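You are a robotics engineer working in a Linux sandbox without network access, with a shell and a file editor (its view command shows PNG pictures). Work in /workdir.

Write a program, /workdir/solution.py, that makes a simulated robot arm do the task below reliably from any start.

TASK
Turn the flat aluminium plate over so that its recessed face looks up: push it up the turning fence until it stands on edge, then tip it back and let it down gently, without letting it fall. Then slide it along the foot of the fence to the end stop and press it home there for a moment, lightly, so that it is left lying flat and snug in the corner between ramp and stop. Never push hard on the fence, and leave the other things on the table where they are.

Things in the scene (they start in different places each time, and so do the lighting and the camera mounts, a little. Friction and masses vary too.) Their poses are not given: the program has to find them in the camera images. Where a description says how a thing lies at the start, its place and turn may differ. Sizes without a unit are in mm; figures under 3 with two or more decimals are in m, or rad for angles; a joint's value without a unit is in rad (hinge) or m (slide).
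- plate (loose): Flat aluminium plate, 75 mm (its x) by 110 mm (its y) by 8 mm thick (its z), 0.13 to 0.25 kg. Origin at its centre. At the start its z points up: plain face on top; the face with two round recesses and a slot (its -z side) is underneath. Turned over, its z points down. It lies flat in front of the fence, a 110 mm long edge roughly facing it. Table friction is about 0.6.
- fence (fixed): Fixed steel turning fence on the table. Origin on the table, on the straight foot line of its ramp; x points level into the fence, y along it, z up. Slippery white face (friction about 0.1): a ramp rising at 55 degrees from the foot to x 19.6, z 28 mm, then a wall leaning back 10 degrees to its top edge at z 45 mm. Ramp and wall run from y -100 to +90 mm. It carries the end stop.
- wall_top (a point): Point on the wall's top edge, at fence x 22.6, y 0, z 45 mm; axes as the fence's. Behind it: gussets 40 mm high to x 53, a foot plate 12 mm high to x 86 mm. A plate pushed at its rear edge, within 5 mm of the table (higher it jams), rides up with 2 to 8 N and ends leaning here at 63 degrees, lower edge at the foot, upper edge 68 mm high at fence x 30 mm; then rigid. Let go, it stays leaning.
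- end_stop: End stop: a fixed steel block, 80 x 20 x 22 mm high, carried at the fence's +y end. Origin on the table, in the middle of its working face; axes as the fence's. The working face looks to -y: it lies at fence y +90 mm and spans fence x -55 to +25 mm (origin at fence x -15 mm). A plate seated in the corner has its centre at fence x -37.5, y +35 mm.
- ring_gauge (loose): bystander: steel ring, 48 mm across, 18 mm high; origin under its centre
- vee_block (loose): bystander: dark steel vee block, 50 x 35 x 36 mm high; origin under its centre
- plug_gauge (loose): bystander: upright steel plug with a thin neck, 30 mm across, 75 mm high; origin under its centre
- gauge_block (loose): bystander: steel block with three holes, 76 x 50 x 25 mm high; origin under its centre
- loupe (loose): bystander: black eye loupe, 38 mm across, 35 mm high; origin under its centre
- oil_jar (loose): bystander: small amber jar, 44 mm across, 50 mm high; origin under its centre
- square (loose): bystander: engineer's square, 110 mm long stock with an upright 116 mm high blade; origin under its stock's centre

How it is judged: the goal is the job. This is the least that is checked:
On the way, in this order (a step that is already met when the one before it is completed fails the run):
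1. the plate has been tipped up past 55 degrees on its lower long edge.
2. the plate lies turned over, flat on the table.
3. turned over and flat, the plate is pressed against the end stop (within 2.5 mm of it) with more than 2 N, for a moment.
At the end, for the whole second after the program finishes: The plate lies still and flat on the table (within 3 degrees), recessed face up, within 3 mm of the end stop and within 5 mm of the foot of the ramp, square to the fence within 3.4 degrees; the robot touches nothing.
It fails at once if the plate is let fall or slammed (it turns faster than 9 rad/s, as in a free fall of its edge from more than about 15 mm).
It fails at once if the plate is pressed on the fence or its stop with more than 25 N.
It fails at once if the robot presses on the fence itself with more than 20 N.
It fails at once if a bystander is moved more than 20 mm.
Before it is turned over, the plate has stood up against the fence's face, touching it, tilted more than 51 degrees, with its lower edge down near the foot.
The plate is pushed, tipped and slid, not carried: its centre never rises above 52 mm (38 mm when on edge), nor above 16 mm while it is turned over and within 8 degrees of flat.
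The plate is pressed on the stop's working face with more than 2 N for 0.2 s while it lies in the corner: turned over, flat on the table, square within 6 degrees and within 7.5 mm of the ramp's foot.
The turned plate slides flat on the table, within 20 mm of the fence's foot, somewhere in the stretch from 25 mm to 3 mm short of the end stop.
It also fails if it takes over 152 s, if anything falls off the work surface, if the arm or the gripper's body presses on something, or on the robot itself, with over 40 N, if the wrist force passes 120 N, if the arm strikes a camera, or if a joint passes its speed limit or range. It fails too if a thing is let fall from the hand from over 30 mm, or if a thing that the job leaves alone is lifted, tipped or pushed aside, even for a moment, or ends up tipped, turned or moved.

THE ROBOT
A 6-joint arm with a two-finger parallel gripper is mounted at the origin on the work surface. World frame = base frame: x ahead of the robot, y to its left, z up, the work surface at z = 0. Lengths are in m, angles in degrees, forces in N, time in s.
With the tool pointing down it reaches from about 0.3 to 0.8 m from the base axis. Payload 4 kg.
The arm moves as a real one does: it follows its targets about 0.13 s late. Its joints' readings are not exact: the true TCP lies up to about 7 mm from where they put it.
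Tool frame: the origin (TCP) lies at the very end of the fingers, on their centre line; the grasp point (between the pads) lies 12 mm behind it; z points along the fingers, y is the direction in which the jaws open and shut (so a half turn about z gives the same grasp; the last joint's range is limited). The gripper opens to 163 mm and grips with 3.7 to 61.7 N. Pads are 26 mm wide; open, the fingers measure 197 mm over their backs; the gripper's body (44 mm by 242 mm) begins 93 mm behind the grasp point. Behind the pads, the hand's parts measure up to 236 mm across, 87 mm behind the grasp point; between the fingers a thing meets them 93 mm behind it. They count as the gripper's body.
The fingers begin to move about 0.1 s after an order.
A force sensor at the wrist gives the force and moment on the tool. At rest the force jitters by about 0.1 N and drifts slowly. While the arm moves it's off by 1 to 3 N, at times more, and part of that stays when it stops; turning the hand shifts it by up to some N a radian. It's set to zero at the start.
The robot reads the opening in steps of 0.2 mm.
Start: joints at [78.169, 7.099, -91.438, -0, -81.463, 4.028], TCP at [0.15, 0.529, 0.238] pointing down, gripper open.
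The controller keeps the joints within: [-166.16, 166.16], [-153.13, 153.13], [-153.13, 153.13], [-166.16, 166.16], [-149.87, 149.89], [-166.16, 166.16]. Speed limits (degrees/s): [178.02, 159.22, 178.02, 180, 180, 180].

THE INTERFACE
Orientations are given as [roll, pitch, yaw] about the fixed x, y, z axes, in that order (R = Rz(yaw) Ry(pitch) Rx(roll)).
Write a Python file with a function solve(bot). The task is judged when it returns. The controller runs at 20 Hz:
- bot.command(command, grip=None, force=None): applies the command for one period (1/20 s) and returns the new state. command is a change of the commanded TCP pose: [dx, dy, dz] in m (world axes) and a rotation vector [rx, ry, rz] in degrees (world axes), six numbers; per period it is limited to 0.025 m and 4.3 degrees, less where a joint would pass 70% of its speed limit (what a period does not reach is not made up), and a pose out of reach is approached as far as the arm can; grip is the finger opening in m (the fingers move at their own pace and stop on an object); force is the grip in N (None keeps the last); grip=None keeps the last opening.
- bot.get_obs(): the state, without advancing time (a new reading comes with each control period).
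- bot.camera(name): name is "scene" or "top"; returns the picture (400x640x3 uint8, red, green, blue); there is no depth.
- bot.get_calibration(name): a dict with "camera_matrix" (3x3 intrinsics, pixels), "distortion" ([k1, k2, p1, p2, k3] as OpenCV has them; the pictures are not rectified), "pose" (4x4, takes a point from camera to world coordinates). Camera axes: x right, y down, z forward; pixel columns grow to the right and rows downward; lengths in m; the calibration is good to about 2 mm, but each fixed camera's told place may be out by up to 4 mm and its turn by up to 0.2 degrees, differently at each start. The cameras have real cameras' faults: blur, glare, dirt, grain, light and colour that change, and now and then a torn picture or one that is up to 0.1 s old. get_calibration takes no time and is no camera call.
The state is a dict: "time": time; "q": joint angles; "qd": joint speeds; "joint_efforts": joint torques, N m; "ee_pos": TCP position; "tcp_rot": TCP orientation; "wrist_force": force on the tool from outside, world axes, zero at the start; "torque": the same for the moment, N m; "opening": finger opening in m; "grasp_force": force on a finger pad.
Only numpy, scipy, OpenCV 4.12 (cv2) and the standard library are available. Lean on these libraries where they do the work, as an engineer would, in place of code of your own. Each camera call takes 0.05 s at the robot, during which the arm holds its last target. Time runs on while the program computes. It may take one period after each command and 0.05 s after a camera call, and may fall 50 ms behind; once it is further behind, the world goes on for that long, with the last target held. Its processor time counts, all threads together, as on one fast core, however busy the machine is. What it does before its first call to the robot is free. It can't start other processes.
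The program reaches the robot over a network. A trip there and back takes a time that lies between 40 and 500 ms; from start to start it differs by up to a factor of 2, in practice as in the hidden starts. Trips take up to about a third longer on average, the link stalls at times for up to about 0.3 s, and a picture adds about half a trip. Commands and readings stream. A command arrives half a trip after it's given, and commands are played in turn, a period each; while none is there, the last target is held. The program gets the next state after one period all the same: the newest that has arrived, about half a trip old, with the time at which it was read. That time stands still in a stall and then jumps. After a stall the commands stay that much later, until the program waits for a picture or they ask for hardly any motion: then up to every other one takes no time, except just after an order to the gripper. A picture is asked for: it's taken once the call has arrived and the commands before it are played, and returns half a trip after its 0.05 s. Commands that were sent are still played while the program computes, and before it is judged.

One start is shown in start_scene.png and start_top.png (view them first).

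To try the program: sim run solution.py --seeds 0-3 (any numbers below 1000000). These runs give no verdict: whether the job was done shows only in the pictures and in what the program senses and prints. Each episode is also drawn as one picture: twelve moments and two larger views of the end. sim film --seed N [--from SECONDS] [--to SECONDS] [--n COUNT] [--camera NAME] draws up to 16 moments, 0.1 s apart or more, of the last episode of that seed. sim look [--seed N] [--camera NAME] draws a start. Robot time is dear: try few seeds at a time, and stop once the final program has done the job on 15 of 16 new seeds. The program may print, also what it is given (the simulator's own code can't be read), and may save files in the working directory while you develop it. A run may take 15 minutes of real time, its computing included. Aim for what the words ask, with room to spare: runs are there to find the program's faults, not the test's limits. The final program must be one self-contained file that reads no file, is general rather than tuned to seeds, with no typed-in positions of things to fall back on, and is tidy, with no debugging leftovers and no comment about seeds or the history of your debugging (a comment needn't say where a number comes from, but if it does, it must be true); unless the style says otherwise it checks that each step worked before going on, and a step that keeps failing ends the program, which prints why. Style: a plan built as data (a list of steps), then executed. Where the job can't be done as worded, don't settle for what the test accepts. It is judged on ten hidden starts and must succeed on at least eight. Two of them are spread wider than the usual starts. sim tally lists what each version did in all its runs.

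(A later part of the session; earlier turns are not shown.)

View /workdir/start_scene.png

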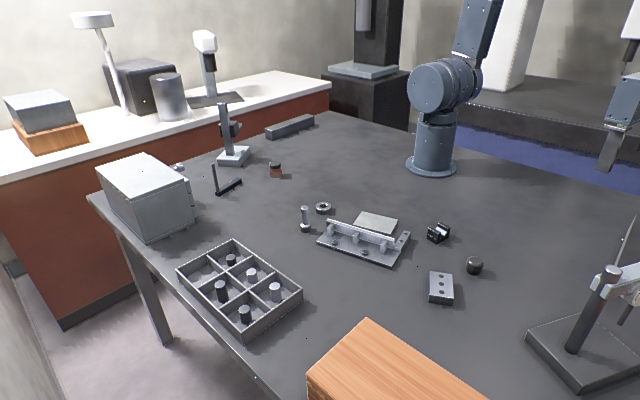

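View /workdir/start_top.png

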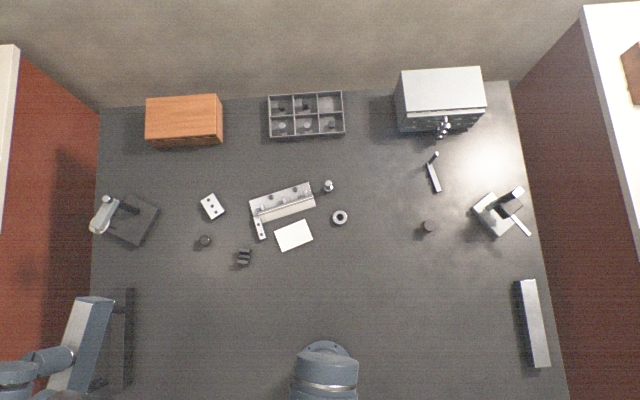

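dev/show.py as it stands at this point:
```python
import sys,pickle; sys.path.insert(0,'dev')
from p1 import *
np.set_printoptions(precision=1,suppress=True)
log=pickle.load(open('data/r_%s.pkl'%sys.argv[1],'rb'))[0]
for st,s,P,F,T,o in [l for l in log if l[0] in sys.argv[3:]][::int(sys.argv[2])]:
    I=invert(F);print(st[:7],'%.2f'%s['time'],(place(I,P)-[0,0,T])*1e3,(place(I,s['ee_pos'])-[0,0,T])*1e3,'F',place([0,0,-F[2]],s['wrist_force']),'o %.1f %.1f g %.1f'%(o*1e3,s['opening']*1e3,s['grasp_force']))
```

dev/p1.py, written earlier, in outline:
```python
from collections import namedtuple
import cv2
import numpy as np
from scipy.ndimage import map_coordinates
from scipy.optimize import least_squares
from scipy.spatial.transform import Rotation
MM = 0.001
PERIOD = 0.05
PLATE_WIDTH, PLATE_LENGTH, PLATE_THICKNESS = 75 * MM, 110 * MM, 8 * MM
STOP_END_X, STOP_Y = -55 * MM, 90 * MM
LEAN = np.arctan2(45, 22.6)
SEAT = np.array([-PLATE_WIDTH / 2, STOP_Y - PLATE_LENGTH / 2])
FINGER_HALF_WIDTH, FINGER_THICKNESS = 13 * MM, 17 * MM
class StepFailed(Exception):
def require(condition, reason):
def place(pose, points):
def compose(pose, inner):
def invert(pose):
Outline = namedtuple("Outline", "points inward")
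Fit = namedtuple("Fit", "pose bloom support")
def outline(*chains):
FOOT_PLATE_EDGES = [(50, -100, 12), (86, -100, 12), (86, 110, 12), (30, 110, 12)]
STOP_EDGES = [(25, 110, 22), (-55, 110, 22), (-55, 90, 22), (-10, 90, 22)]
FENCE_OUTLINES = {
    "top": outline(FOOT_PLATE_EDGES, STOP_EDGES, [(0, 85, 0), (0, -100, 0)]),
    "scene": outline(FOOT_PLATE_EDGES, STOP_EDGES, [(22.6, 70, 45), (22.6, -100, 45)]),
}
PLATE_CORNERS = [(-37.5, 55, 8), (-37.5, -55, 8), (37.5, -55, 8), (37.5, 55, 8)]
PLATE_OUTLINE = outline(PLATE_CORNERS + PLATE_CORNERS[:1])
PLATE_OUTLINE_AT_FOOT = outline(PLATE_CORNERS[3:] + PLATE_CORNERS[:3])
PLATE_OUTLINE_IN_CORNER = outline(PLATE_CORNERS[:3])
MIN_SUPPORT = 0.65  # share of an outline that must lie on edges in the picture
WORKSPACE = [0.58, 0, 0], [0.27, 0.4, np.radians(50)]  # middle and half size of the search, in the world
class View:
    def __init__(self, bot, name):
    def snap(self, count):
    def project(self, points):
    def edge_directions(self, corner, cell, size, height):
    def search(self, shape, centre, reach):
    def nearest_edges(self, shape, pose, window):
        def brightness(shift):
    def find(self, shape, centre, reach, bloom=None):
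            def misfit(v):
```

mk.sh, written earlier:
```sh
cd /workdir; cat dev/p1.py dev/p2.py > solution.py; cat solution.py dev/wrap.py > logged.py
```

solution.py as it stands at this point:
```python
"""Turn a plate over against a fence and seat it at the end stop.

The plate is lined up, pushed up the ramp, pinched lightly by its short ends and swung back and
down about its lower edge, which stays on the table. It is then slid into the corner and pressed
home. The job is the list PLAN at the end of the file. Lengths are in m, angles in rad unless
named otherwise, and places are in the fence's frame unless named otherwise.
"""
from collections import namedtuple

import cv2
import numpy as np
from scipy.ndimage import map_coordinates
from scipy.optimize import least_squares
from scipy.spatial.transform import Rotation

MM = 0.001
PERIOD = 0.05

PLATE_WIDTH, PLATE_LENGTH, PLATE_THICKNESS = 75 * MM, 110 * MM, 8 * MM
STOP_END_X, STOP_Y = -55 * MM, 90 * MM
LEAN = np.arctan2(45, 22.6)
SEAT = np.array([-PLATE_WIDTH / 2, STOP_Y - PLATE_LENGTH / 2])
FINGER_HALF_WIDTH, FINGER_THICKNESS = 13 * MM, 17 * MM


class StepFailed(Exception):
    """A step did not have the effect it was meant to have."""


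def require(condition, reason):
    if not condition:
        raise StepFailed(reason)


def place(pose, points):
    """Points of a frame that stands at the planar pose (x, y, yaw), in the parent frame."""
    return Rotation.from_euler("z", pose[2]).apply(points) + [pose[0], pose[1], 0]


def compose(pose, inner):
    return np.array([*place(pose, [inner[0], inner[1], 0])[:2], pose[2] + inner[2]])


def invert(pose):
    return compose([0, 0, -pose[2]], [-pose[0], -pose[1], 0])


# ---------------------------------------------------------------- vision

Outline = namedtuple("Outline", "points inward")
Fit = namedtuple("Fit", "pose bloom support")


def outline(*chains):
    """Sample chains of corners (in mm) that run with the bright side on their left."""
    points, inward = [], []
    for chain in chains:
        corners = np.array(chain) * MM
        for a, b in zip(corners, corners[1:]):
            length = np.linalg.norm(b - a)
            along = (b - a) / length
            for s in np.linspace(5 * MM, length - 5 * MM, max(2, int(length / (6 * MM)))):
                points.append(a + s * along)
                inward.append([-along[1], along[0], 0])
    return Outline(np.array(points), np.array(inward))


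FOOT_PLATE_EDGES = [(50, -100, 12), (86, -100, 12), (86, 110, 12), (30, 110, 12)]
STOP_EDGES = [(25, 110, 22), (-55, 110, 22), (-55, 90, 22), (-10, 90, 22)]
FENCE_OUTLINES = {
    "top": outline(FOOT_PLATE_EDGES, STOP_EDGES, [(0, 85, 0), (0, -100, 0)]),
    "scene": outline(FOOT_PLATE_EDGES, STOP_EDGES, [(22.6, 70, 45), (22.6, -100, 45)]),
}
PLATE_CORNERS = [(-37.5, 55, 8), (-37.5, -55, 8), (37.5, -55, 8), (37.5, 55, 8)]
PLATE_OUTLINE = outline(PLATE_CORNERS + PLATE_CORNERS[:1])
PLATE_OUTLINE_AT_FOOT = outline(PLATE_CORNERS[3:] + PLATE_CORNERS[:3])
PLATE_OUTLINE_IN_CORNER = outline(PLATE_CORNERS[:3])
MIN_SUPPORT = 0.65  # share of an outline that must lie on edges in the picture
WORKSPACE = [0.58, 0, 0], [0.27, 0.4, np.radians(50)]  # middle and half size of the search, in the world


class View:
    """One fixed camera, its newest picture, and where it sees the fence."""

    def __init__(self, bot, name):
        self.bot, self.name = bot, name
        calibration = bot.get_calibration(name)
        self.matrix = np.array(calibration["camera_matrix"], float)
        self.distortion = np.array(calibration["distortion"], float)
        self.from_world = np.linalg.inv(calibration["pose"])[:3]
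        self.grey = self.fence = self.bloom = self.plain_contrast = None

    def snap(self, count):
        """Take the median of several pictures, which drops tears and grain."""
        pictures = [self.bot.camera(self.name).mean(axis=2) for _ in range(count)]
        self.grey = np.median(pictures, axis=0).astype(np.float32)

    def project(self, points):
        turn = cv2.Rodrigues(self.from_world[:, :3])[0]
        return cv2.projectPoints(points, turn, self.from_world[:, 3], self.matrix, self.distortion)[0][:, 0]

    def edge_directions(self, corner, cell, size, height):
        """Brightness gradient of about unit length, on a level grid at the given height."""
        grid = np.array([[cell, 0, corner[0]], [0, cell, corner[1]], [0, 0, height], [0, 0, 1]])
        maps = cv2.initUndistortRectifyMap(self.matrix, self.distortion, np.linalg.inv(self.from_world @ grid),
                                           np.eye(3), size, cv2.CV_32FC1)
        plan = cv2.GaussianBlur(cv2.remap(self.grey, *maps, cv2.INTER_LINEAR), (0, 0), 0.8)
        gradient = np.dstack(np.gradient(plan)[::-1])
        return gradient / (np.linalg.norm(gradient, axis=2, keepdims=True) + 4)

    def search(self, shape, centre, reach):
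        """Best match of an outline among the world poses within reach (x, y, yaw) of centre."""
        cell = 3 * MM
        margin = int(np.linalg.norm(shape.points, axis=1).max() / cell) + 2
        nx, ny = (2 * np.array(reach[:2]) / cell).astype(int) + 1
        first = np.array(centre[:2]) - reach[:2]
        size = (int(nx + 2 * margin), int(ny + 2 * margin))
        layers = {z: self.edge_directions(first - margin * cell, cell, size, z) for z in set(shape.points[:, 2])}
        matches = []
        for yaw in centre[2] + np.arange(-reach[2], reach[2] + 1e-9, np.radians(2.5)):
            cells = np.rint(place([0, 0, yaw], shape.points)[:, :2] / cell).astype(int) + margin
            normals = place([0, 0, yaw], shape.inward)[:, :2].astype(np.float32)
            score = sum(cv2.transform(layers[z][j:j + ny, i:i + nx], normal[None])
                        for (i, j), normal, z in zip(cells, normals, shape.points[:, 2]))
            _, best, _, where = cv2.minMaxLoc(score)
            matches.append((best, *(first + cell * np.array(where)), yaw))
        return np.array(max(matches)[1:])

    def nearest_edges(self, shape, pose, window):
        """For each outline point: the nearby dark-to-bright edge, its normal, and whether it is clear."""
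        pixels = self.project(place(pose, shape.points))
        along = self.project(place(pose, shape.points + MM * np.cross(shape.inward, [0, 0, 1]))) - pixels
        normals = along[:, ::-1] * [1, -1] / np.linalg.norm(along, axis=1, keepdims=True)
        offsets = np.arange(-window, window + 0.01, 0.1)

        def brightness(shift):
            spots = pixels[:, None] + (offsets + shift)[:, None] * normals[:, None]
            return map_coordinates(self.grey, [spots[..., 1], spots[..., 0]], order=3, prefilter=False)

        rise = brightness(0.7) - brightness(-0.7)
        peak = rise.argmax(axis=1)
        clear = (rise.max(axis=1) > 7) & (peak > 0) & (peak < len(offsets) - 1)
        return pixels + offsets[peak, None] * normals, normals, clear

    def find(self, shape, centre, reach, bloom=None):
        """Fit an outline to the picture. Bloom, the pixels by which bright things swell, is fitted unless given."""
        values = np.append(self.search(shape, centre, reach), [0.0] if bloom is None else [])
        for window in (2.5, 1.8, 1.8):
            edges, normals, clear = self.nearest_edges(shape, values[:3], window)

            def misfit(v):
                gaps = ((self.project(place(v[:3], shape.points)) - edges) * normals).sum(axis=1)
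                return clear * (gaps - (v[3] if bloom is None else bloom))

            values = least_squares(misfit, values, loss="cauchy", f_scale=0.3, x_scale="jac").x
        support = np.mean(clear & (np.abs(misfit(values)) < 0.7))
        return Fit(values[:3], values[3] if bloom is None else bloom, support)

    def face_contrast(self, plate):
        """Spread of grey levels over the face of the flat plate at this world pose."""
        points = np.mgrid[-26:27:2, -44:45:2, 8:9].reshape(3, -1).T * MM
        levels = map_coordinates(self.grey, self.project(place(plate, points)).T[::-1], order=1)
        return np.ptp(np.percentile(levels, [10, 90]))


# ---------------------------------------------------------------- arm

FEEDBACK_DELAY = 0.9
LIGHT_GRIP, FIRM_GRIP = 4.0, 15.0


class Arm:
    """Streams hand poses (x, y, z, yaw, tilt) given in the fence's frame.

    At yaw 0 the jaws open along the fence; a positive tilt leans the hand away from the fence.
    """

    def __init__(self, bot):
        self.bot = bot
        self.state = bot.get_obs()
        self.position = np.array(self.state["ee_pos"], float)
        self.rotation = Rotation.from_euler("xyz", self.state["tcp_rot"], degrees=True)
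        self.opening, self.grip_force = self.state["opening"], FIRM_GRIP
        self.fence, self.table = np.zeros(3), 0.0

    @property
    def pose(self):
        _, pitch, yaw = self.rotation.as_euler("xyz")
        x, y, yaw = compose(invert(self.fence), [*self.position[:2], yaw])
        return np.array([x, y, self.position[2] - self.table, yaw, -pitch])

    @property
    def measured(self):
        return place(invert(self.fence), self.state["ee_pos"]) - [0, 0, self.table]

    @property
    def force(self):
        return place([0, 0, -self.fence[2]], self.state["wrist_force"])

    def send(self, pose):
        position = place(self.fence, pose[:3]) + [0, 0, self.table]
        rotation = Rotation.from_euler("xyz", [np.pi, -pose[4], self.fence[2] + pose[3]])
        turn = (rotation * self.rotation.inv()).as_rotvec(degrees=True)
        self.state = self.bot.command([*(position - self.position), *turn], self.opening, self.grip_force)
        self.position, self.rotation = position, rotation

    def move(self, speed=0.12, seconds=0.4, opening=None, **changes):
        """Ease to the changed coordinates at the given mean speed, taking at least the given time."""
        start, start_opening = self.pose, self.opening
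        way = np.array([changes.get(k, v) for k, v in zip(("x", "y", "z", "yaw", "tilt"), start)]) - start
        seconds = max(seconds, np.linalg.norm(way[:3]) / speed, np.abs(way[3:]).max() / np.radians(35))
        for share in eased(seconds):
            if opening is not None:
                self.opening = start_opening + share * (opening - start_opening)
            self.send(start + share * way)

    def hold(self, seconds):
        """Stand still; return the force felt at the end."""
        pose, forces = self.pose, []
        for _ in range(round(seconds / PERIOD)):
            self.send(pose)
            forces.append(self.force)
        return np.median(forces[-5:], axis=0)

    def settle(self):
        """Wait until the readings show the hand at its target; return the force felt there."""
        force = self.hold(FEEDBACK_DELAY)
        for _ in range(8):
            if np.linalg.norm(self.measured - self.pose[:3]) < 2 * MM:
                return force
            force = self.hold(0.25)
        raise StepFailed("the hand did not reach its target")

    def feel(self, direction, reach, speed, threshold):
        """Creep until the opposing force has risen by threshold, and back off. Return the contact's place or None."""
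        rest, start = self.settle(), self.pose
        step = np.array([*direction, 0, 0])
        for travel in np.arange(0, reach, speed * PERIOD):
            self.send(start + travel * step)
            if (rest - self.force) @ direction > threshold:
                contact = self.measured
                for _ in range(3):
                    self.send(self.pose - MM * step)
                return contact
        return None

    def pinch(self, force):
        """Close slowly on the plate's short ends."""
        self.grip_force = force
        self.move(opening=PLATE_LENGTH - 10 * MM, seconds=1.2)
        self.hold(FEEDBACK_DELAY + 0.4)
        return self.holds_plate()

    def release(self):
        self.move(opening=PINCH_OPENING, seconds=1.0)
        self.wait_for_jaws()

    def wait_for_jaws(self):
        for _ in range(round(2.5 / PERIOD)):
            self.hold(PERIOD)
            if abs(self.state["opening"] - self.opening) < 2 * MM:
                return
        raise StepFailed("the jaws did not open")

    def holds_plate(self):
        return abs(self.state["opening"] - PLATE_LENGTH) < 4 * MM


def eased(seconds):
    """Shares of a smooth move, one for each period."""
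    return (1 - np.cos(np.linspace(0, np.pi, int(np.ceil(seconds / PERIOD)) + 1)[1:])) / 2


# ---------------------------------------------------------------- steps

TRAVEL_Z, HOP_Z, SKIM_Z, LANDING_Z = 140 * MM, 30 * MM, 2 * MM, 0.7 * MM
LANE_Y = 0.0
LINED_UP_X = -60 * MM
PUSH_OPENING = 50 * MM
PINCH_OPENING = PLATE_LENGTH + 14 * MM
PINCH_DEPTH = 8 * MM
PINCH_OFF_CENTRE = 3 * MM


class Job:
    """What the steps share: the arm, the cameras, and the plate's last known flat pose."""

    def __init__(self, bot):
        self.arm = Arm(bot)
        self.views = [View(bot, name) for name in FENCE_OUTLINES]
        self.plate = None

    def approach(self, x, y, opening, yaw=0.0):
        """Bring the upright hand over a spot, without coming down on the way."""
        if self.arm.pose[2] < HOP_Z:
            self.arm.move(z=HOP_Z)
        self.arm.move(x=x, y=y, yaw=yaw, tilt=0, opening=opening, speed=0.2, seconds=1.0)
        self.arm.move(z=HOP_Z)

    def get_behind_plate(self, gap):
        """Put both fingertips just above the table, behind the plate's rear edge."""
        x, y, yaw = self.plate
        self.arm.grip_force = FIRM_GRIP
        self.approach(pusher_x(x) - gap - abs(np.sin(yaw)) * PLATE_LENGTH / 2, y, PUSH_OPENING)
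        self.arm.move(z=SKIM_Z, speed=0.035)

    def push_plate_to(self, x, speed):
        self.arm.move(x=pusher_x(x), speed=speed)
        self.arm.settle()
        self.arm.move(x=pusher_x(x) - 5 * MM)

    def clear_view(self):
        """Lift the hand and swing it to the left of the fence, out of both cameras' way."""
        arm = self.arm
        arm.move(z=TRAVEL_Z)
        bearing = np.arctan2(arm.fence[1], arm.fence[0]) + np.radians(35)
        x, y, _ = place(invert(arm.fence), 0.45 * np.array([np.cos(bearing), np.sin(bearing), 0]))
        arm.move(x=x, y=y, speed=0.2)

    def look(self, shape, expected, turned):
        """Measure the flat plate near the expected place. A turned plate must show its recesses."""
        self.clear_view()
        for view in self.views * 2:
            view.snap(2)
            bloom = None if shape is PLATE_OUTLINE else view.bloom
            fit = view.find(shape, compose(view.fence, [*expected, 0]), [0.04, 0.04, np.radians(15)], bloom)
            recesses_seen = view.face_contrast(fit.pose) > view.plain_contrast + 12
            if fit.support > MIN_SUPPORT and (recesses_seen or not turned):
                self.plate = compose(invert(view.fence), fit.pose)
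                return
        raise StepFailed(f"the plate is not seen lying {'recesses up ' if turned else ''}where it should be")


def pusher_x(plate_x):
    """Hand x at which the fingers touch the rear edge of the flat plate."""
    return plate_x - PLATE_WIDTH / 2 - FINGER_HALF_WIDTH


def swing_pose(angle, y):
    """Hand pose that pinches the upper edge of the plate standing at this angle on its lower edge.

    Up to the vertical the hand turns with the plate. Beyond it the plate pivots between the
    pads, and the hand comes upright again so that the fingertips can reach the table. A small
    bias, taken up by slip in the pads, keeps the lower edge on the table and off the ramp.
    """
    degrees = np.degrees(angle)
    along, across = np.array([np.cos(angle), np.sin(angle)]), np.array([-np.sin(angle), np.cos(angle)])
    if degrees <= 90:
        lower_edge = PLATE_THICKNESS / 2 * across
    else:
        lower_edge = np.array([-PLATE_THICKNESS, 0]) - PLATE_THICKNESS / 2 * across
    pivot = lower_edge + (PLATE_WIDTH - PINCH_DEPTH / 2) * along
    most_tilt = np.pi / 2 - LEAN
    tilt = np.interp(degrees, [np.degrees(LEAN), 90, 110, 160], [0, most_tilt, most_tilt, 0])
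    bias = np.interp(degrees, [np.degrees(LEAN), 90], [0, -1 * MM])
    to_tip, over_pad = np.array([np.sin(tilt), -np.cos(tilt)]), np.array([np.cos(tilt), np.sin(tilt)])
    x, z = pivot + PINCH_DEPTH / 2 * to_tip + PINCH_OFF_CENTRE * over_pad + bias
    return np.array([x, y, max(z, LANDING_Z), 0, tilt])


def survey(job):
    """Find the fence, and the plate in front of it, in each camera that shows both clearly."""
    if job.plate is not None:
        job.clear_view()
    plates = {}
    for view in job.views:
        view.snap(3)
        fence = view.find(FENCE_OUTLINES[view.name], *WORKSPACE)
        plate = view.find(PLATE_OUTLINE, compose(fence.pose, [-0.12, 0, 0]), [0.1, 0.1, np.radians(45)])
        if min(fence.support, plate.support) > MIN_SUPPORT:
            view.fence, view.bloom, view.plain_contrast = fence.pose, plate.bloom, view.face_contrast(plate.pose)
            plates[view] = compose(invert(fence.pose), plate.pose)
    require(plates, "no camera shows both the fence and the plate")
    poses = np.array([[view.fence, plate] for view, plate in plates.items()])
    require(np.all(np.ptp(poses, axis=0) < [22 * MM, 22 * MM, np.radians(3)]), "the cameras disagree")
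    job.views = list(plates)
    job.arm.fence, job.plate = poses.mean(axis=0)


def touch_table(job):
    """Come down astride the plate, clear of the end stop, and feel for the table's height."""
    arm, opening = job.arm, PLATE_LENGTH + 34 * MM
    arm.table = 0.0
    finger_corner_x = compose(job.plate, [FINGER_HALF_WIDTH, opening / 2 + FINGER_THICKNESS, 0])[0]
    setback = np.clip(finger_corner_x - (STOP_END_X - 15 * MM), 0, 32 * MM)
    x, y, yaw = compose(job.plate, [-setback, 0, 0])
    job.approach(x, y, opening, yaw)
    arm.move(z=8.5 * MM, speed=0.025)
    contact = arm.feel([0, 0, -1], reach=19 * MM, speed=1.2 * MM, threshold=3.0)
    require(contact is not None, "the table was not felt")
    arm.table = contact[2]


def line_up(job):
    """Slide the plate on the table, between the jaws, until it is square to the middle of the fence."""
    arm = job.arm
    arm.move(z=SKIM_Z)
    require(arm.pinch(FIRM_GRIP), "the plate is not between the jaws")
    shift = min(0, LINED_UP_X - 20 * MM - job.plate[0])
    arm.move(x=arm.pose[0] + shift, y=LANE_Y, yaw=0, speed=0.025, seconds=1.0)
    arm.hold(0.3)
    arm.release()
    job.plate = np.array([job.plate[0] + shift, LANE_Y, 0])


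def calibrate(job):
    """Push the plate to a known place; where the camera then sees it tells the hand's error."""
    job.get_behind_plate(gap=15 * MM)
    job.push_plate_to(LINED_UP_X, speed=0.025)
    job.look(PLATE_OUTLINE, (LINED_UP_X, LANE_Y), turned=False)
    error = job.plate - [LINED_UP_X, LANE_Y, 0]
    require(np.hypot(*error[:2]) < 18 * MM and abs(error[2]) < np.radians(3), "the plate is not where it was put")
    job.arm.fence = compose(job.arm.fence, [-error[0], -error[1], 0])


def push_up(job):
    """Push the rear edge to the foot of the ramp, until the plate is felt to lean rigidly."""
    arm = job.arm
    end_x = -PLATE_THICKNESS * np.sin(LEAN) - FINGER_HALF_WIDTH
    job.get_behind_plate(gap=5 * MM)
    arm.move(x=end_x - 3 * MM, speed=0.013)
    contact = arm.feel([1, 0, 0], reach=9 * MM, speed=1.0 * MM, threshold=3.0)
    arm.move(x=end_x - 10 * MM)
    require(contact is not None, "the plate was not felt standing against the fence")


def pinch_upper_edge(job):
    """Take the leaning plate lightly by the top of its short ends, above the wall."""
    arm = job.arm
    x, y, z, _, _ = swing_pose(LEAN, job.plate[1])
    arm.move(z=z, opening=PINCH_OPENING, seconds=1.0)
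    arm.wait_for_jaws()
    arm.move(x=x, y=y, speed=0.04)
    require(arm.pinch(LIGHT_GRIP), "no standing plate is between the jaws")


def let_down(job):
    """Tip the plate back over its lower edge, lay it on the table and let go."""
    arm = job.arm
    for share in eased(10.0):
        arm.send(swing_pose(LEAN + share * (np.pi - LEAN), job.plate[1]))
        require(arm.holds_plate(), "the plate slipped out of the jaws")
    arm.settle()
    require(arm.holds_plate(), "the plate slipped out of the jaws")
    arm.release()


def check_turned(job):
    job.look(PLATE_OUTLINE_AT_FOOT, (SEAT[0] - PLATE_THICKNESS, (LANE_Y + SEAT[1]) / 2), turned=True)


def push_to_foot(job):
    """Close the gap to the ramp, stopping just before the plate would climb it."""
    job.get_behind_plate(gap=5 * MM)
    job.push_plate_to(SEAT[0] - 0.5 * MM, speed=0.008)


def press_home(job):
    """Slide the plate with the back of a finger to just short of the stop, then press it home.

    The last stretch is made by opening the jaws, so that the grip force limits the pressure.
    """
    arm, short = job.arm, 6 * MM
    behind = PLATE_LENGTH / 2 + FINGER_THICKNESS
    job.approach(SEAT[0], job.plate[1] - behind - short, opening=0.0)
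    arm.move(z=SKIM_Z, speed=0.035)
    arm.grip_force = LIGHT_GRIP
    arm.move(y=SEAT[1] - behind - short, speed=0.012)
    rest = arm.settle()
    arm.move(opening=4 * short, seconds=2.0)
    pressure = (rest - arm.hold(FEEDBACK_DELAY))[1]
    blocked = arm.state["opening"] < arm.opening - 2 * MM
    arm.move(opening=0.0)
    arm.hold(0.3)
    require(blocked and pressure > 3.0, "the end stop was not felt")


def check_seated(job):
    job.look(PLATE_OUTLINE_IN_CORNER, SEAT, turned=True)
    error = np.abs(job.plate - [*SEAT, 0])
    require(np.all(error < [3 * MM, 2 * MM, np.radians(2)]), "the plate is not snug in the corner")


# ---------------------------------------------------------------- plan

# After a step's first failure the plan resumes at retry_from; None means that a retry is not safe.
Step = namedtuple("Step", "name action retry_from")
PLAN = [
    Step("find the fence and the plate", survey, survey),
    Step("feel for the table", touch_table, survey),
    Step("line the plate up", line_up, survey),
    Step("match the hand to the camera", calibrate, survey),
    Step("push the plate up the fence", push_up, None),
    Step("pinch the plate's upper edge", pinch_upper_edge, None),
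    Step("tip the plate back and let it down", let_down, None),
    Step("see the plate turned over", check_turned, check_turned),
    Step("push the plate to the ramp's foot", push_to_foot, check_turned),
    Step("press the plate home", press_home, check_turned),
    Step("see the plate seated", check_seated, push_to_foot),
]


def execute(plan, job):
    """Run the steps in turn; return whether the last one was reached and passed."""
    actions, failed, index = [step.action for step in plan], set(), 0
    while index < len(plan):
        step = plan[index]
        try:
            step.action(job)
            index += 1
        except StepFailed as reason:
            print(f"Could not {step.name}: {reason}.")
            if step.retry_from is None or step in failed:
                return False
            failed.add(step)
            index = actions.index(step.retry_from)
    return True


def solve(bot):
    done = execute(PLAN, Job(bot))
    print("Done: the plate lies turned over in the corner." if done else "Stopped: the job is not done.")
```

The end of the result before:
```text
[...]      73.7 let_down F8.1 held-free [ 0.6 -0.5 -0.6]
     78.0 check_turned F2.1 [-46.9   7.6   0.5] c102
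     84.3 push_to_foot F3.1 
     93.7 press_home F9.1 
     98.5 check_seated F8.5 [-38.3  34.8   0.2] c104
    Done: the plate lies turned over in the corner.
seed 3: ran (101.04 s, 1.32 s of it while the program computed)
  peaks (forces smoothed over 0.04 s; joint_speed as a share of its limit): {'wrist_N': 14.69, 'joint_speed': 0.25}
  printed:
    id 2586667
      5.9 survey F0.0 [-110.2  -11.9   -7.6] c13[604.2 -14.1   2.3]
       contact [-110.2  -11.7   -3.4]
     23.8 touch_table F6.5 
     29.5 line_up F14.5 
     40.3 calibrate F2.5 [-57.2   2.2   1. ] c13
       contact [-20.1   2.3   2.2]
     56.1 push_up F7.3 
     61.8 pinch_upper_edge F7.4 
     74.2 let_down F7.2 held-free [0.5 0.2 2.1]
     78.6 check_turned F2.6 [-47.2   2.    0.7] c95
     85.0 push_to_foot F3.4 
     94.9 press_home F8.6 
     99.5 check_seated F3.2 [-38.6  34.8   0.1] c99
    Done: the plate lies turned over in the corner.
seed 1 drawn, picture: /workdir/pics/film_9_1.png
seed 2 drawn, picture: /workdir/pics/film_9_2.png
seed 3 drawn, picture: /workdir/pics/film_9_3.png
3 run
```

```bash
cd /workdir; python3 -c "import matplotlib" ; for i in 2357281 2454042 2586667; do python3 dev/show.py $i 7 let_down | tail -n +5; echo; done; sim film --seed 2 --from 62 --to 74.5 --n 12
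```

```bash
cd /workdir; cat > dev/ring.py <<'E'
import sys,pickle,glob; sys.path.insert(0,'dev')
from p1 import *
class B:
    def __init__(s,d): s.d=d
    def get_calibration(s,n): return cal[n]
    def camera(s,n): return s.d
cal=pickle.load(open('data/g_2507606.pkl','rb'))['cal'];acc=[]
for f in sorted(glob.glob('data/look*')):
    v=View(B(cv2.imread(f)),'top');v.snap(1);F=v.find(FENCE_OUTLINES['top'],*WORKSPACE).pose
    P=np.mgrid[150:-250:-1,300:-300:-1,10:11].reshape(3,-1).T*MM
    g=map_coordinates(v.grey,v.project(place(F,P)).T[::-1],order=1).reshape(400,600)
    acc.append(np.abs(g-cv2.medianBlur(g.astype(np.uint8),151)))
im=cv2.cvtColor(np.clip(np.max(acc,0)*2,0,255).astype(np.uint8),8)
cv2.rectangle(im,(300+60,150+24),(300+95,150+51),(0,0,255));cv2.rectangle(im,(300+95,150+65),(300+114,150+125),(0,255,0))
cv2.imwrite('a.png',cv2.resize(im,None,fx=2,fy=2))
E
python3 dev/ring.py
```

View /workdir/a.png

```text
let_dow 64.66 [25.   6.7 63.8] [29.4  6.6 62.4] F [ 1.1 -0.   2. ] o 100.0 109.9 g 4.0
let_dow 65.04 [21.5  6.7 64.9] [27.1  5.9 63.3] F [0.7 1.5 2.5] o 100.0 109.9 g 4.0
let_dow 65.37 [17.1  6.7 66. ] [25.   6.2 64.2] F [ 1.2 -1.6  2.5] o 100.0 109.9 g 4.0
let_dow 65.74 [12.1  6.7 67. ] [20.9  6.5 65.6] F [ 1.2 -2.9  4. ] o 100.0 109.9 g 4.0
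let_dow 66.07 [ 6.3  6.7 67.6] [16.9  6.6 66.8] F [ 0.6 -4.1  5.4] o 100.0 109.9 g 4.0
let_dow 66.44 [-0.1  6.7 67.8] [11.5  6.5 67.9] F [ 1.  -4.3  6.2] o 100.0 109.9 g 4.0
let_dow 66.78 [-7.   6.7 67.8] [ 6.4  6.7 68.5] F [ 0.5 -2.5  5.1] o 100.0 109.9 g 4.0
let_dow 67.13 [-14.2   6.7  67.2] [-1.3  6.7 68.3] F [-0.6 -4.2  6.4] o 100.0 109.9 g 4.0
let_dow 67.48 [-21.6   6.7  65.8] [-7.1  6.9 68. ] F [ 0.2 -1.8  4.1] o 100.0 109.9 g 4.0
let_dow 67.84 [-29.2   6.7  63.4] [-15.1   6.9  67.2] F [-0.  -0.5  2.4] o 100.0 109.9 g 4.0
let_dow 68.18 [-36.6   6.7  60. ] [-22.3   6.9  65.7] F [0.1 0.9 1.8] o 100.0 109.9 g 4.0
let_dow 68.46 [-43.7   6.7  55.8] [-30.    6.4  63.5] F [ 0.4 -0.  -1.4] o 100.0 109.9 g 4.0
let_dow 68.88 [-50.2   6.7  50.9] [-36.8   8.   60.2] F [-2.7 -1.8  4.9] o 100.0 109.9 g 4.0
let_dow 69.23 [-56.1   6.7  45.4] [-44.2   7.2  55.5] F [-1.1  2.1  1.4] o 100.0 109.9 g 4.0
let_dow 69.58 [-61.2   6.7  39.6] [-50.7   6.7  50.7] F [-2.3  1.   1.2] o 100.0 109.9 g 4.0
let_dow 69.93 [-65.5   6.7  33.7] [-56.5   6.7  45.2] F [-2.   1.3  1.7] o 100.0 109.9 g 4.0
let_dow 70.18 [-69.1   6.7  27.7] [-60.2   6.7  41.1] F [-1.5  0.1  1.2] o 100.0 109.9 g 4.0
let_dow 70.64 [-71.8   6.7  22. ] [-65.8   6.7  33.3] F [-1.5 -0.4  1. ] o 100.0 109.9 g 4.0
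let_dow 70.99 [-73.7   6.7  16.7] [-69.3   6.7  27.4] F [-1.2 -0.3  0.4] o 100.0 109.9 g 4.0
let_dow 71.31 [-75.1   6.7  12. ] [-71.2   6.8  22. ] F [-0.8 -0.2 -0.5] o 100.0 109.9 g 4.0
let_dow 71.68 [-75.9   6.7   7.9] [-72.9   6.7  17.9] F [ 0.8 -0.3  0. ] o 100.0 109.9 g 4.0
let_dow 72.04 [-76.5   6.7   4.5] [-75.    6.5  12. ] F [0.5 0.7 0.1] o 100.0 109.9 g 4.0
let_dow 72.35 [-76.8   6.7   1.9] [-75.9   6.5   8.3] F [-0.2  0.2 -0.1] o 100.0 109.9 g 4.0
let_dow 72.74 [-76.9   6.7   0.7] [-76.6   6.4   4.5] F [-0.3  0.9  0.5] o 100.0 109.9 g 4.0
let_dow 73.09 [-77.    6.7   0.7] [-76.8   6.4   2. ] F [-0.9  0.3  0.3] o 100.0 109.9 g 4.0
let_dow 73.44 [-77.    6.7   0.7] [-76.9   6.4   1. ] F [-1.   0.5  1.2] o 100.0 109.9 g 4.0
let_dow 73.69 [-77.    6.7   0.7] [-76.9   6.4   1. ] F [-1.   0.5  1.3] o 100.0 109.9 g 4.0
let_dow 74.11 [-77.    6.7   0.7] [-76.9   6.4   1. ] F [-0.6 -2.2  3.5] o 100.0 109.9 g 4.0
let_dow 74.49 [-77.    6.7   0.7] [-76.9   6.6   0.9] F [-0.5 -3.5  5.7] o 106.6 109.9 g 4.0
let_dow 74.82 [-77.    6.7   0.7] [-76.9   6.6   0.9] F [-0.4 -3.6  5.8] o 119.1 109.9 g 4.0
let_dow 75.19 [-77.    6.7   0.7] [-76.9   6.7   0.9] F [ 0.1 -1.8  2.8] o 124.0 110.0 g 1.5
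let_dow 75.51 [-77.    6.7   0.7] [-77.4   7.    0.5] F [-0.2  0.1  0.5] o 124.0 119.1 g 0.0

let_dow 62.59 [25.   6.6 63.8] [29.9  5.5 62.2] F [ 0.2 -1.   0.7] o 100.0 109.9 g 4.0
let_dow 62.98 [21.5  6.6 64.9] [27.5  6.5 63.2] F [ 0.1 -1.1  0.7] o 100.0 109.9 g 4.0
let_dow 63.32 [17.1  6.6 66. ] [25.1  6.6 64.2] F [ 0.7 -2.   1.1] o 100.0 109.9 g 4.0
let_dow 63.67 [12.1  6.6 67. ] [21.4  6.6 65.6] F [ 1.4 -2.4  3.1] o 100.0 109.9 g 4.0
let_dow 64.04 [ 6.3  6.6 67.6] [16.9  6.5 66.8] F [ 1.6 -4.1  5.2] o 100.0 109.9 g 4.0
let_dow 64.33 [-0.1  6.6 67.8] [12.7  6.5 67.8] F [ 1.1 -2.9  5.4] o 100.0 109.9 g 4.0
let_dow 64.74 [-7.   6.6 67.8] [ 5.8  6.4 68.6] F [ 0.4 -2.9  6.7] o 100.0 109.9 g 4.0
let_dow 65.02 [-14.2   6.6  67.2] [ 0.3  6.4 68.5] F [-0.6 -3.3  5.8] o 100.0 109.9 g 4.0
let_dow 65.45 [-21.6   6.6  65.8] [-8.1  6.7 67.8] F [ 0.4 -2.5  1.1] o 100.0 109.9 g 4.0
let_dow 65.77 [-29.2   6.6  63.4] [-14.1   6.7  67.3] F [ 0.8 -0.6  0.4] o 100.0 109.9 g 4.0
let_dow 66.08 [-36.6   6.6  60. ] [-20.6   6.7  66.3] F [ 0.3 -0.8 -0.6] o 100.0 109.9 g 4.0
let_dow 66.49 [-43.7   6.6  55.8] [-30.8   7.7  63.7] F [-0.1 -0.8 -1.4] o 100.0 109.9 g 4.0
let_dow 66.83 [-50.2   6.6  50.9] [-36.3   7.9  60.8] F [-2.3  3.5  4. ] o 100.0 109.9 g 4.0
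let_dow 67.18 [-56.1   6.6  45.4] [-44.    6.5  55.7] F [-2.   2.2  2.8] o 100.0 109.9 g 4.0
let_dow 67.53 [-61.2   6.6  39.6] [-50.3   6.5  51. ] F [-2.6  1.3  1.6] o 100.0 109.9 g 4.0
let_dow 67.79 [-65.5   6.6  33.7] [-54.9   6.5  46.9] F [-1.8  0.6  1.4] o 100.0 109.9 g 4.0
let_dow 68.23 [-69.1   6.6  27.7] [-61.4   6.5  39.7] F [-0.4  0.   1.5] o 100.0 109.9 g 4.0
let_dow 68.60 [-71.8   6.6  22. ] [-65.8   6.5  33.5] F [-1.4 -0.4  0.4] o 100.0 109.9 g 4.0
let_dow 68.94 [-73.7   6.6  16.7] [-69.2   6.6  27.7] F [-0.9 -0.3  0.6] o 100.0 109.9 g 4.0
let_dow 69.29 [-75.1   6.6  12. ] [-71.3   6.7  21.9] F [-0.   0.1 -0.9] o 100.0 109.9 g 4.0
let_dow 69.65 [-75.9   6.6   7.9] [-72.7   6.4  17.7] F [-0.2  0.4 -0.3] o 100.0 109.9 g 4.0
let_dow 70.00 [-76.5   6.6   4.5] [-74.8   5.7  12.1] F [ 0.2 -1.  -0.5] o 100.0 109.9 g 4.0
let_dow 70.33 [-76.8   6.6   1.9] [-76.    6.5   8.2] F [ 0.  -0.5  0.2] o 100.0 109.9 g 4.0
let_dow 70.69 [-76.9   6.6   0.7] [-76.6   6.7   4.7] F [-0.5 -1.1 -0.2] o 100.0 109.9 g 4.0
let_dow 70.97 [-77.    6.6   0.7] [-76.8   6.7   2.5] F [-0.7 -0.9 -0.1] o 100.0 109.9 g 4.0
let_dow 71.38 [-77.    6.6   0.7] [-77.    6.7   0.9] F [-0.5 -0.6 -0.4] o 100.0 109.9 g 4.0
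let_dow 71.70 [-77.    6.6   0.7] [-77.    6.7   0.9] F [ 0.1 -0.6 -0.4] o 100.0 109.9 g 4.0
let_dow 72.09 [-77.    6.6   0.7] [-77.    6.7   0.9] F [ 0.5 -0.6 -0.5] o 100.0 109.9 g 4.0
let_dow 72.42 [-77.    6.6   0.7] [-77.    6.7   0.9] F [ 0.5 -0.2 -0.3] o 106.6 109.9 g 4.0
let_dow 72.79 [-77.    6.6   0.7] [-77.    6.7   0.9] F [ 0.6 -0.3 -0.3] o 119.1 109.9 g 4.0
let_dow 73.14 [-77.    6.6   0.7] [-77.    6.7   0.9] F [ 0.5 -0.3 -0.3] o 124.0 109.9 g 3.4
let_dow 73.45 [-77.    6.6   0.7] [-77.    6.7   0.9] F [-0.1  0.   0.3] o 124.0 118.9 g 0.0

let_dow 63.19 [25.   2.2 63.8] [29.4  2.2 62.6] F [1.  0.5 2.1] o 100.0 109.9 g 4.0
let_dow 63.56 [21.5  2.2 64.9] [27.7  2.2 63.4] F [1.4 0.3 3. ] o 100.0 109.9 g 4.0
let_dow 63.90 [17.1  2.2 66. ] [24.7  2.2 64.6] F [ 1.9 -0.1  4.7] o 100.0 109.9 g 4.0
let_dow 64.27 [12.1  2.2 67. ] [21.   2.2 65.9] F [2.1 0.6 5. ] o 100.0 109.9 g 4.0
let_dow 64.62 [ 6.3  2.2 67.6] [16.6  2.3 67.2] F [1.6 0.2 6.2] o 100.0 109.9 g 4.0
let_dow 64.92 [-0.1  2.2 67.8] [12.3  2.3 68.1] F [0.9 1.2 6.3] o 100.0 109.9 g 4.0
let_dow 65.26 [-7.   2.2 67.8] [ 6.6  2.3 68.6] F [-0.2  1.7  5.8] o 100.0 109.9 g 4.0
let_dow 65.64 [-14.2   2.2  67.2] [-1.9  2.3 68.2] F [0.1 2.4 5.8] o 100.0 109.9 g 4.0
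let_dow 65.97 [-21.6   2.2  65.8] [-7.2  2.3 68.1] F [0.6 1.1 4.1] o 100.0 109.9 g 4.0
let_dow 66.37 [-29.2   2.2  63.4] [-16.1   2.3  67. ] F [0.  1.9 1.5] o 100.0 109.9 g 4.0
let_dow 66.71 [-36.6   2.2  60. ] [-23.3   2.3  65.4] F [-0.1  1.3  0.6] o 100.0 109.9 g 4.0
let_dow 67.08 [-43.7   2.2  55.8] [-31.4   2.3  63. ] F [ 0.3 -0.   0.3] o 100.0 109.9 g 4.0
let_dow 67.42 [-50.2   2.2  50.9] [-38.3   2.3  59.3] F [-1.7  0.   3.2] o 100.0 109.9 g 4.0
let_dow 67.67 [-56.1   2.2  45.4] [-43.4   2.3  56.1] F [-2.1  0.5  2.7] o 100.0 109.9 g 4.0
let_dow 68.12 [-61.2   2.2  39.6] [-50.2   2.3  51.3] F [-0.3  0.  -1.3] o 100.0 109.9 g 4.0
let_dow 68.47 [-65.5   2.2  33.7] [-55.9   2.3  45.8] F [-2.   0.1  1.5] o 100.0 109.9 g 4.0
let_dow 68.83 [-69.1   2.2  27.7] [-60.9   2.3  40.1] F [-1.1 -0.1  1.1] o 100.0 109.9 g 4.0
let_dow 69.09 [-71.8   2.2  22. ] [-64.4   2.3  35.6] F [-1.1 -0.7  1.2] o 100.0 109.9 g 4.0
let_dow 69.52 [-73.7   2.2  16.7] [-68.7   2.3  28.4] F [-1.   0.2  0.1] o 100.0 109.9 g 4.0
let_dow 69.88 [-75.1   2.2  12. ] [-71.1   2.3  22.3] F [-0.5 -0.5 -0.3] o 100.0 110.0 g 4.0
let_dow 70.20 [-75.9   2.2   7.9] [-72.2   2.3  19.2] F [ 0.6 -0.4 -0.6] o 100.0 110.0 g 4.0
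let_dow 70.58 [-76.5   2.2   4.5] [-74.9   2.3  12.5] F [ 0.3 -0.7 -0.9] o 100.0 109.9 g 4.0
let_dow 70.92 [-76.8   2.2   1.9] [-75.9   2.2   8.5] F [ 0.3 -0.1 -0.7] o 100.0 109.9 g 4.0
let_dow 71.28 [-76.9   2.2   0.7] [-76.5   2.2   4.9] F [-0.4 -0.5 -0.7] o 100.0 109.9 g 4.0
let_dow 71.62 [-77.    2.2   0.7] [-76.8   2.2   2.3] F [-0.9  0.4 -0.6] o 100.0 109.9 g 4.0
let_dow 71.97 [-77.    2.2   0.7] [-76.9   2.2   1. ] F [-0.8  0.   0.2] o 100.0 109.9 g 4.0
let_dow 72.33 [-77.    2.2   0.7] [-76.9   2.2   1. ] F [-0.6  0.1  1.2] o 100.0 109.9 g 4.0
let_dow 72.67 [-77.    2.2   0.7] [-76.9   2.2   0.9] F [-0.3  0.2  1.7] o 100.0 109.9 g 4.0
let_dow 73.02 [-77.    2.2   0.7] [-76.9   2.2   0.9] F [-0.   0.2  2. ] o 106.6 109.9 g 4.0
let_dow 73.36 [-77.    2.2   0.7] [-76.9   2.2   0.9] F [0.5 0.2 2.1] o 119.1 109.9 g 4.0
let_dow 73.71 [-77.    2.2   0.7] [-77.    2.2   0.9] F [-0.2  0.1  0. ] o 124.0 110.0 g 0.0
let_dow 74.03 [-77.    2.2   0.7] [-77.4   2.2   0.6] F [-0.1  0.1 -0.1] o 124.0 119.3 g 0.0

picture: /workdir/pics/part_1_2.png
Traceback (most recent call last):
  File "<string>", line 1, in <module>
    import matplotlib
ModuleNotFoundError: No module named 'matplotlib'
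```

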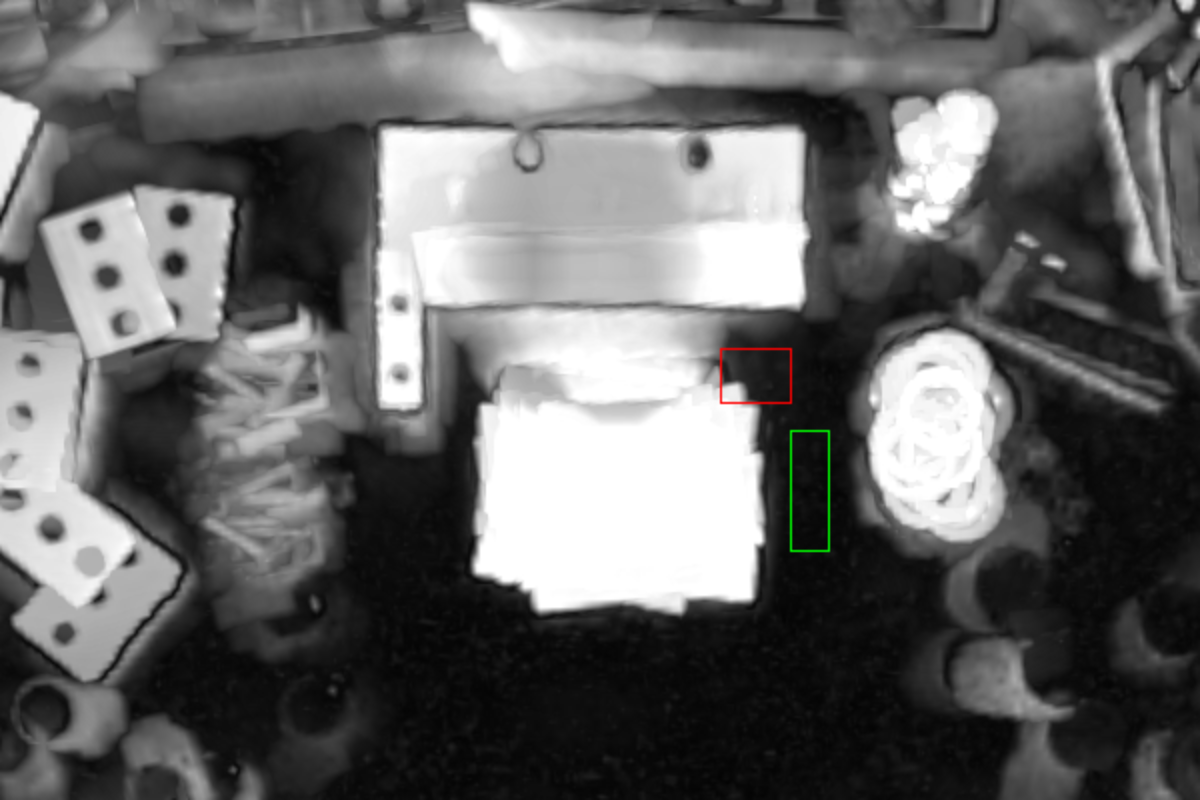

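```bash
cd /workdir; python3 - <<'E'
s=open('dev/p2.py').read()
def r(a,b):
    global s
    assert s.count(a)==1,a
    s=s.replace(a,b)
r('(x, y, z, yaw, tilt) given','(x, y, z, yaw, tilt, heel) given')
r('''At yaw 0 the jaws open along the fence; a positive tilt leans the hand away from the fence.
''','''At yaw 0 the jaws open along the fence. A positive tilt leans the hand away from the fence,
    a positive heel leans it towards the end stop.
''')
r('_, pitch, yaw = self','roll, pitch, yaw = self')
r('yaw, -pitch])','yaw, -pitch, np.pi - roll % (2 * np.pi)])')
r('[np.pi, -pose[4]','[np.pi - pose[5], -pose[4]')
r('zip(("x", "y", "z", "yaw", "tilt"), start)','zip(COORDINATES, start)')
r('FEEDBACK_DELAY = 0.9\n','COORDINATES = "x", "y", "z", "yaw", "tilt", "heel"\nFEEDBACK_DELAY = 0.9\n')
r('[*direction, 0, 0]','[*direction, 0, 0, 0]')
r('0, tilt])','0, tilt, 0])')
r('x, y, z, _, _ = swing_pose(LEAN, job.plate[1])','x, y, z = swing_pose(LEAN, job.plate[1])[:3]')
r('opening, yaw=0.0):','opening, yaw=0.0, heel=0.0):')
r('Bring the upright hand','Bring the hand')
r('yaw=yaw, tilt=0,','yaw=yaw, tilt=0, heel=heel,')
r('2 * MM, 0.7 * MM','2 * MM, 0.5 * MM')
r('''seconds=1.0)
        self.wait_for_jaws()''','''seconds=1.0)
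        self.grip_force = FIRM_GRIP
        self.wait_for_jaws()''')
r('[np.degrees(LEAN), 90], [0, -1 * MM]','[np.degrees(LEAN), 90, 120], [0, -0.4 * MM, -1.3 * MM]')
a=s.index('    The last stretch is made');b=s.index('    arm.grip_force = LIGHT_GRIP')
s=s[:a]+'''    The last stretch is made by opening the jaws, so that the grip force limits the pressure.
    The hand heels over to lift the trailing end of its wide body above tall bystanders.
    """
    arm, short, heel = job.arm, 6 * MM, np.radians(12)
    behind = PLATE_LENGTH / 2 + FINGER_THICKNESS * np.cos(heel) + (PLATE_THICKNESS - SKIM_Z) * np.tan(heel)
    job.approach(SEAT[0], job.plate[1] - behind - short, opening=0.0, heel=heel)
    arm.move(z=SKIM_Z + (FINGER_THICKNESS + 2 * short) * np.sin(heel), speed=0.035)
'''+s[b:]
r('''    arm.hold(0.3)
    require(blocked''','''    arm.move(y=arm.pose[1] - short / 2)
    require(blocked''')
open('dev/p2.py','w').write(s)
E
sh dev/mk.sh; sim run logged.py --seeds 16-17;  sim run logged.py --seeds 11;sim run logged.py --seeds 28
```

```text
seed 16: ran (120.32 s, 1.01 s of it while the program computed)
  peaks (forces smoothed over 0.04 s; joint_speed as a share of its limit): {'wrist_N': 14.27, 'joint_speed': 0.26}
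  printed:
    id 2470664
      5.9 survey F0.0 [-86.3 -24.4   8.3] c2[ 630.9 -138.6   -4.5]
       contact [-86.4 -24.4  -3.8]
     24.8 touch_table F8.3 
     30.5 line_up F14.6 
     40.8 calibrate F4.6 [-56.9   5.4   0.7] c2
       contact [-19.7   5.5   2.2]
     56.9 push_up F13.4 
     62.7 pinch_upper_edge F7.6 
     75.2 let_down F10.3 held-free [0.5 2.1 0.9]
     79.9 check_turned F3.3 [-45.6   4.4  -0. ] c96
     86.2 push_to_foot F3.9 
     95.9 press_home F10.3 
    Could not see the plate seated: the plate is not snug in the corner.
    106.2 push_to_foot F3.4 
    113.7 press_home F10.2 
    118.7 check_seated F4.0 [-38.1  34.1   0.5] c98
    Done: the plate lies turned over in the corner.
seed 17: ran (101.66 s, 1.53 s of it while the program computed)
  peaks (forces smoothed over 0.04 s; joint_speed as a share of its limit): {'wrist_N': 15.01, 'joint_speed': 0.28}
  printed:
    id 2738521
      6.2 survey F0.0 [-104.3  -13.9    2.5] c7[ 564.5 -145.7   -3.9]
       contact [-104.3  -13.8   -3.2]
     24.4 touch_table F8.2 
     30.4 line_up F15.6 
     40.9 calibrate F3.0 [-58.3   7.4   0.8] c19
       contact [-19.2   7.6   2.3]
     57.6 push_up F7.4 
     63.3 pinch_upper_edge F7.5 
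     75.7 let_down F7.7 held-free [1.7 2.5 4.1]
     80.1 check_turned F2.7 [-44.3   6.6   0.3] c100
     86.1 push_to_foot F2.9 
     95.6 press_home F9.2 
    100.1 check_seated F3.3 [-38.9  35.    0.8] c102
    Done: the plate lies turned over in the corner.
seed 16 drawn, picture: /workdir/pics/film_11_16.png
seed 17 drawn, picture: /workdir/pics/film_11_17.png
2 run
seed 11: ran (95.3 s, 0.97 s of it while the program computed)
  peaks (forces smoothed over 0.04 s; joint_speed as a share of its limit): {'wrist_N': 12.65, 'joint_speed': 0.22}
  printed:
    id 2427420
       fit scene 0.47 0.90
      4.0 survey F0.0 [-108.5    2.1   -8.3] c0[557.2  86.9 -13.5]
       contact [-108.5    2.2   -2.9]
     20.8 touch_table F7.5 
     26.4 line_up F12.9 
     36.4 calibrate F2.8 [-61.6   2.2   0.7] c0
       contact [-19.2   2.2   2.2]
     52.8 push_up F6.7 
     58.5 pinch_upper_edge F2.4 
     70.7 let_down F7.9 held-free [-0.1 -1.7  5.2]
     74.3 check_turned F2.5 [-44.3   2.3  -0.1] c34
     80.1 push_to_foot F2.6 
     89.9 press_home F9.9 
     93.8 check_seated F3.9 [-39.4  34.5   0.3] c19
    Done: the plate lies turned over in the corner.
seed 11 drawn, picture: /workdir/pics/film_12_11.png
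1 run
seed 28: ran (115.41 s, 1.32 s of it while the program computed)
  peaks (forces smoothed over 0.04 s; joint_speed as a share of its limit): {'wrist_N': 17.51, 'joint_speed': 0.24}
  printed:
    id 2674502
       fit scene 0.63 0.83
      6.0 survey F0.0 [-111.9  -14.    10.2] c5[522.7 174.7 -13.3]
       contact [-111.9  -14.    -2.8]
     22.5 touch_table F7.1 
     28.2 line_up F18.0 
     39.0 calibrate F3.9 [-61.    6.    0.8] c7
       contact [-20.    6.    2.2]
     54.6 push_up F7.9 
     60.2 pinch_upper_edge F7.9 
     72.7 let_down F8.2 held-free [-0.3 -2.8  5.5]
     76.9 check_turned F2.9 [-46.6   6.6   0.5] c107
     82.9 push_to_foot F2.9 
     92.3 press_home F10.9 
    Could not see the plate seated: the plate is not snug in the corner.
    101.8 push_to_foot F3.3 
    109.2 press_home F10.7 
    Could not see the plate seated: the plate is not snug in the corner.
    Stopped: the job is not done.
seed 28 drawn, picture: /workdir/pics/film_13_28.png
1 run
```

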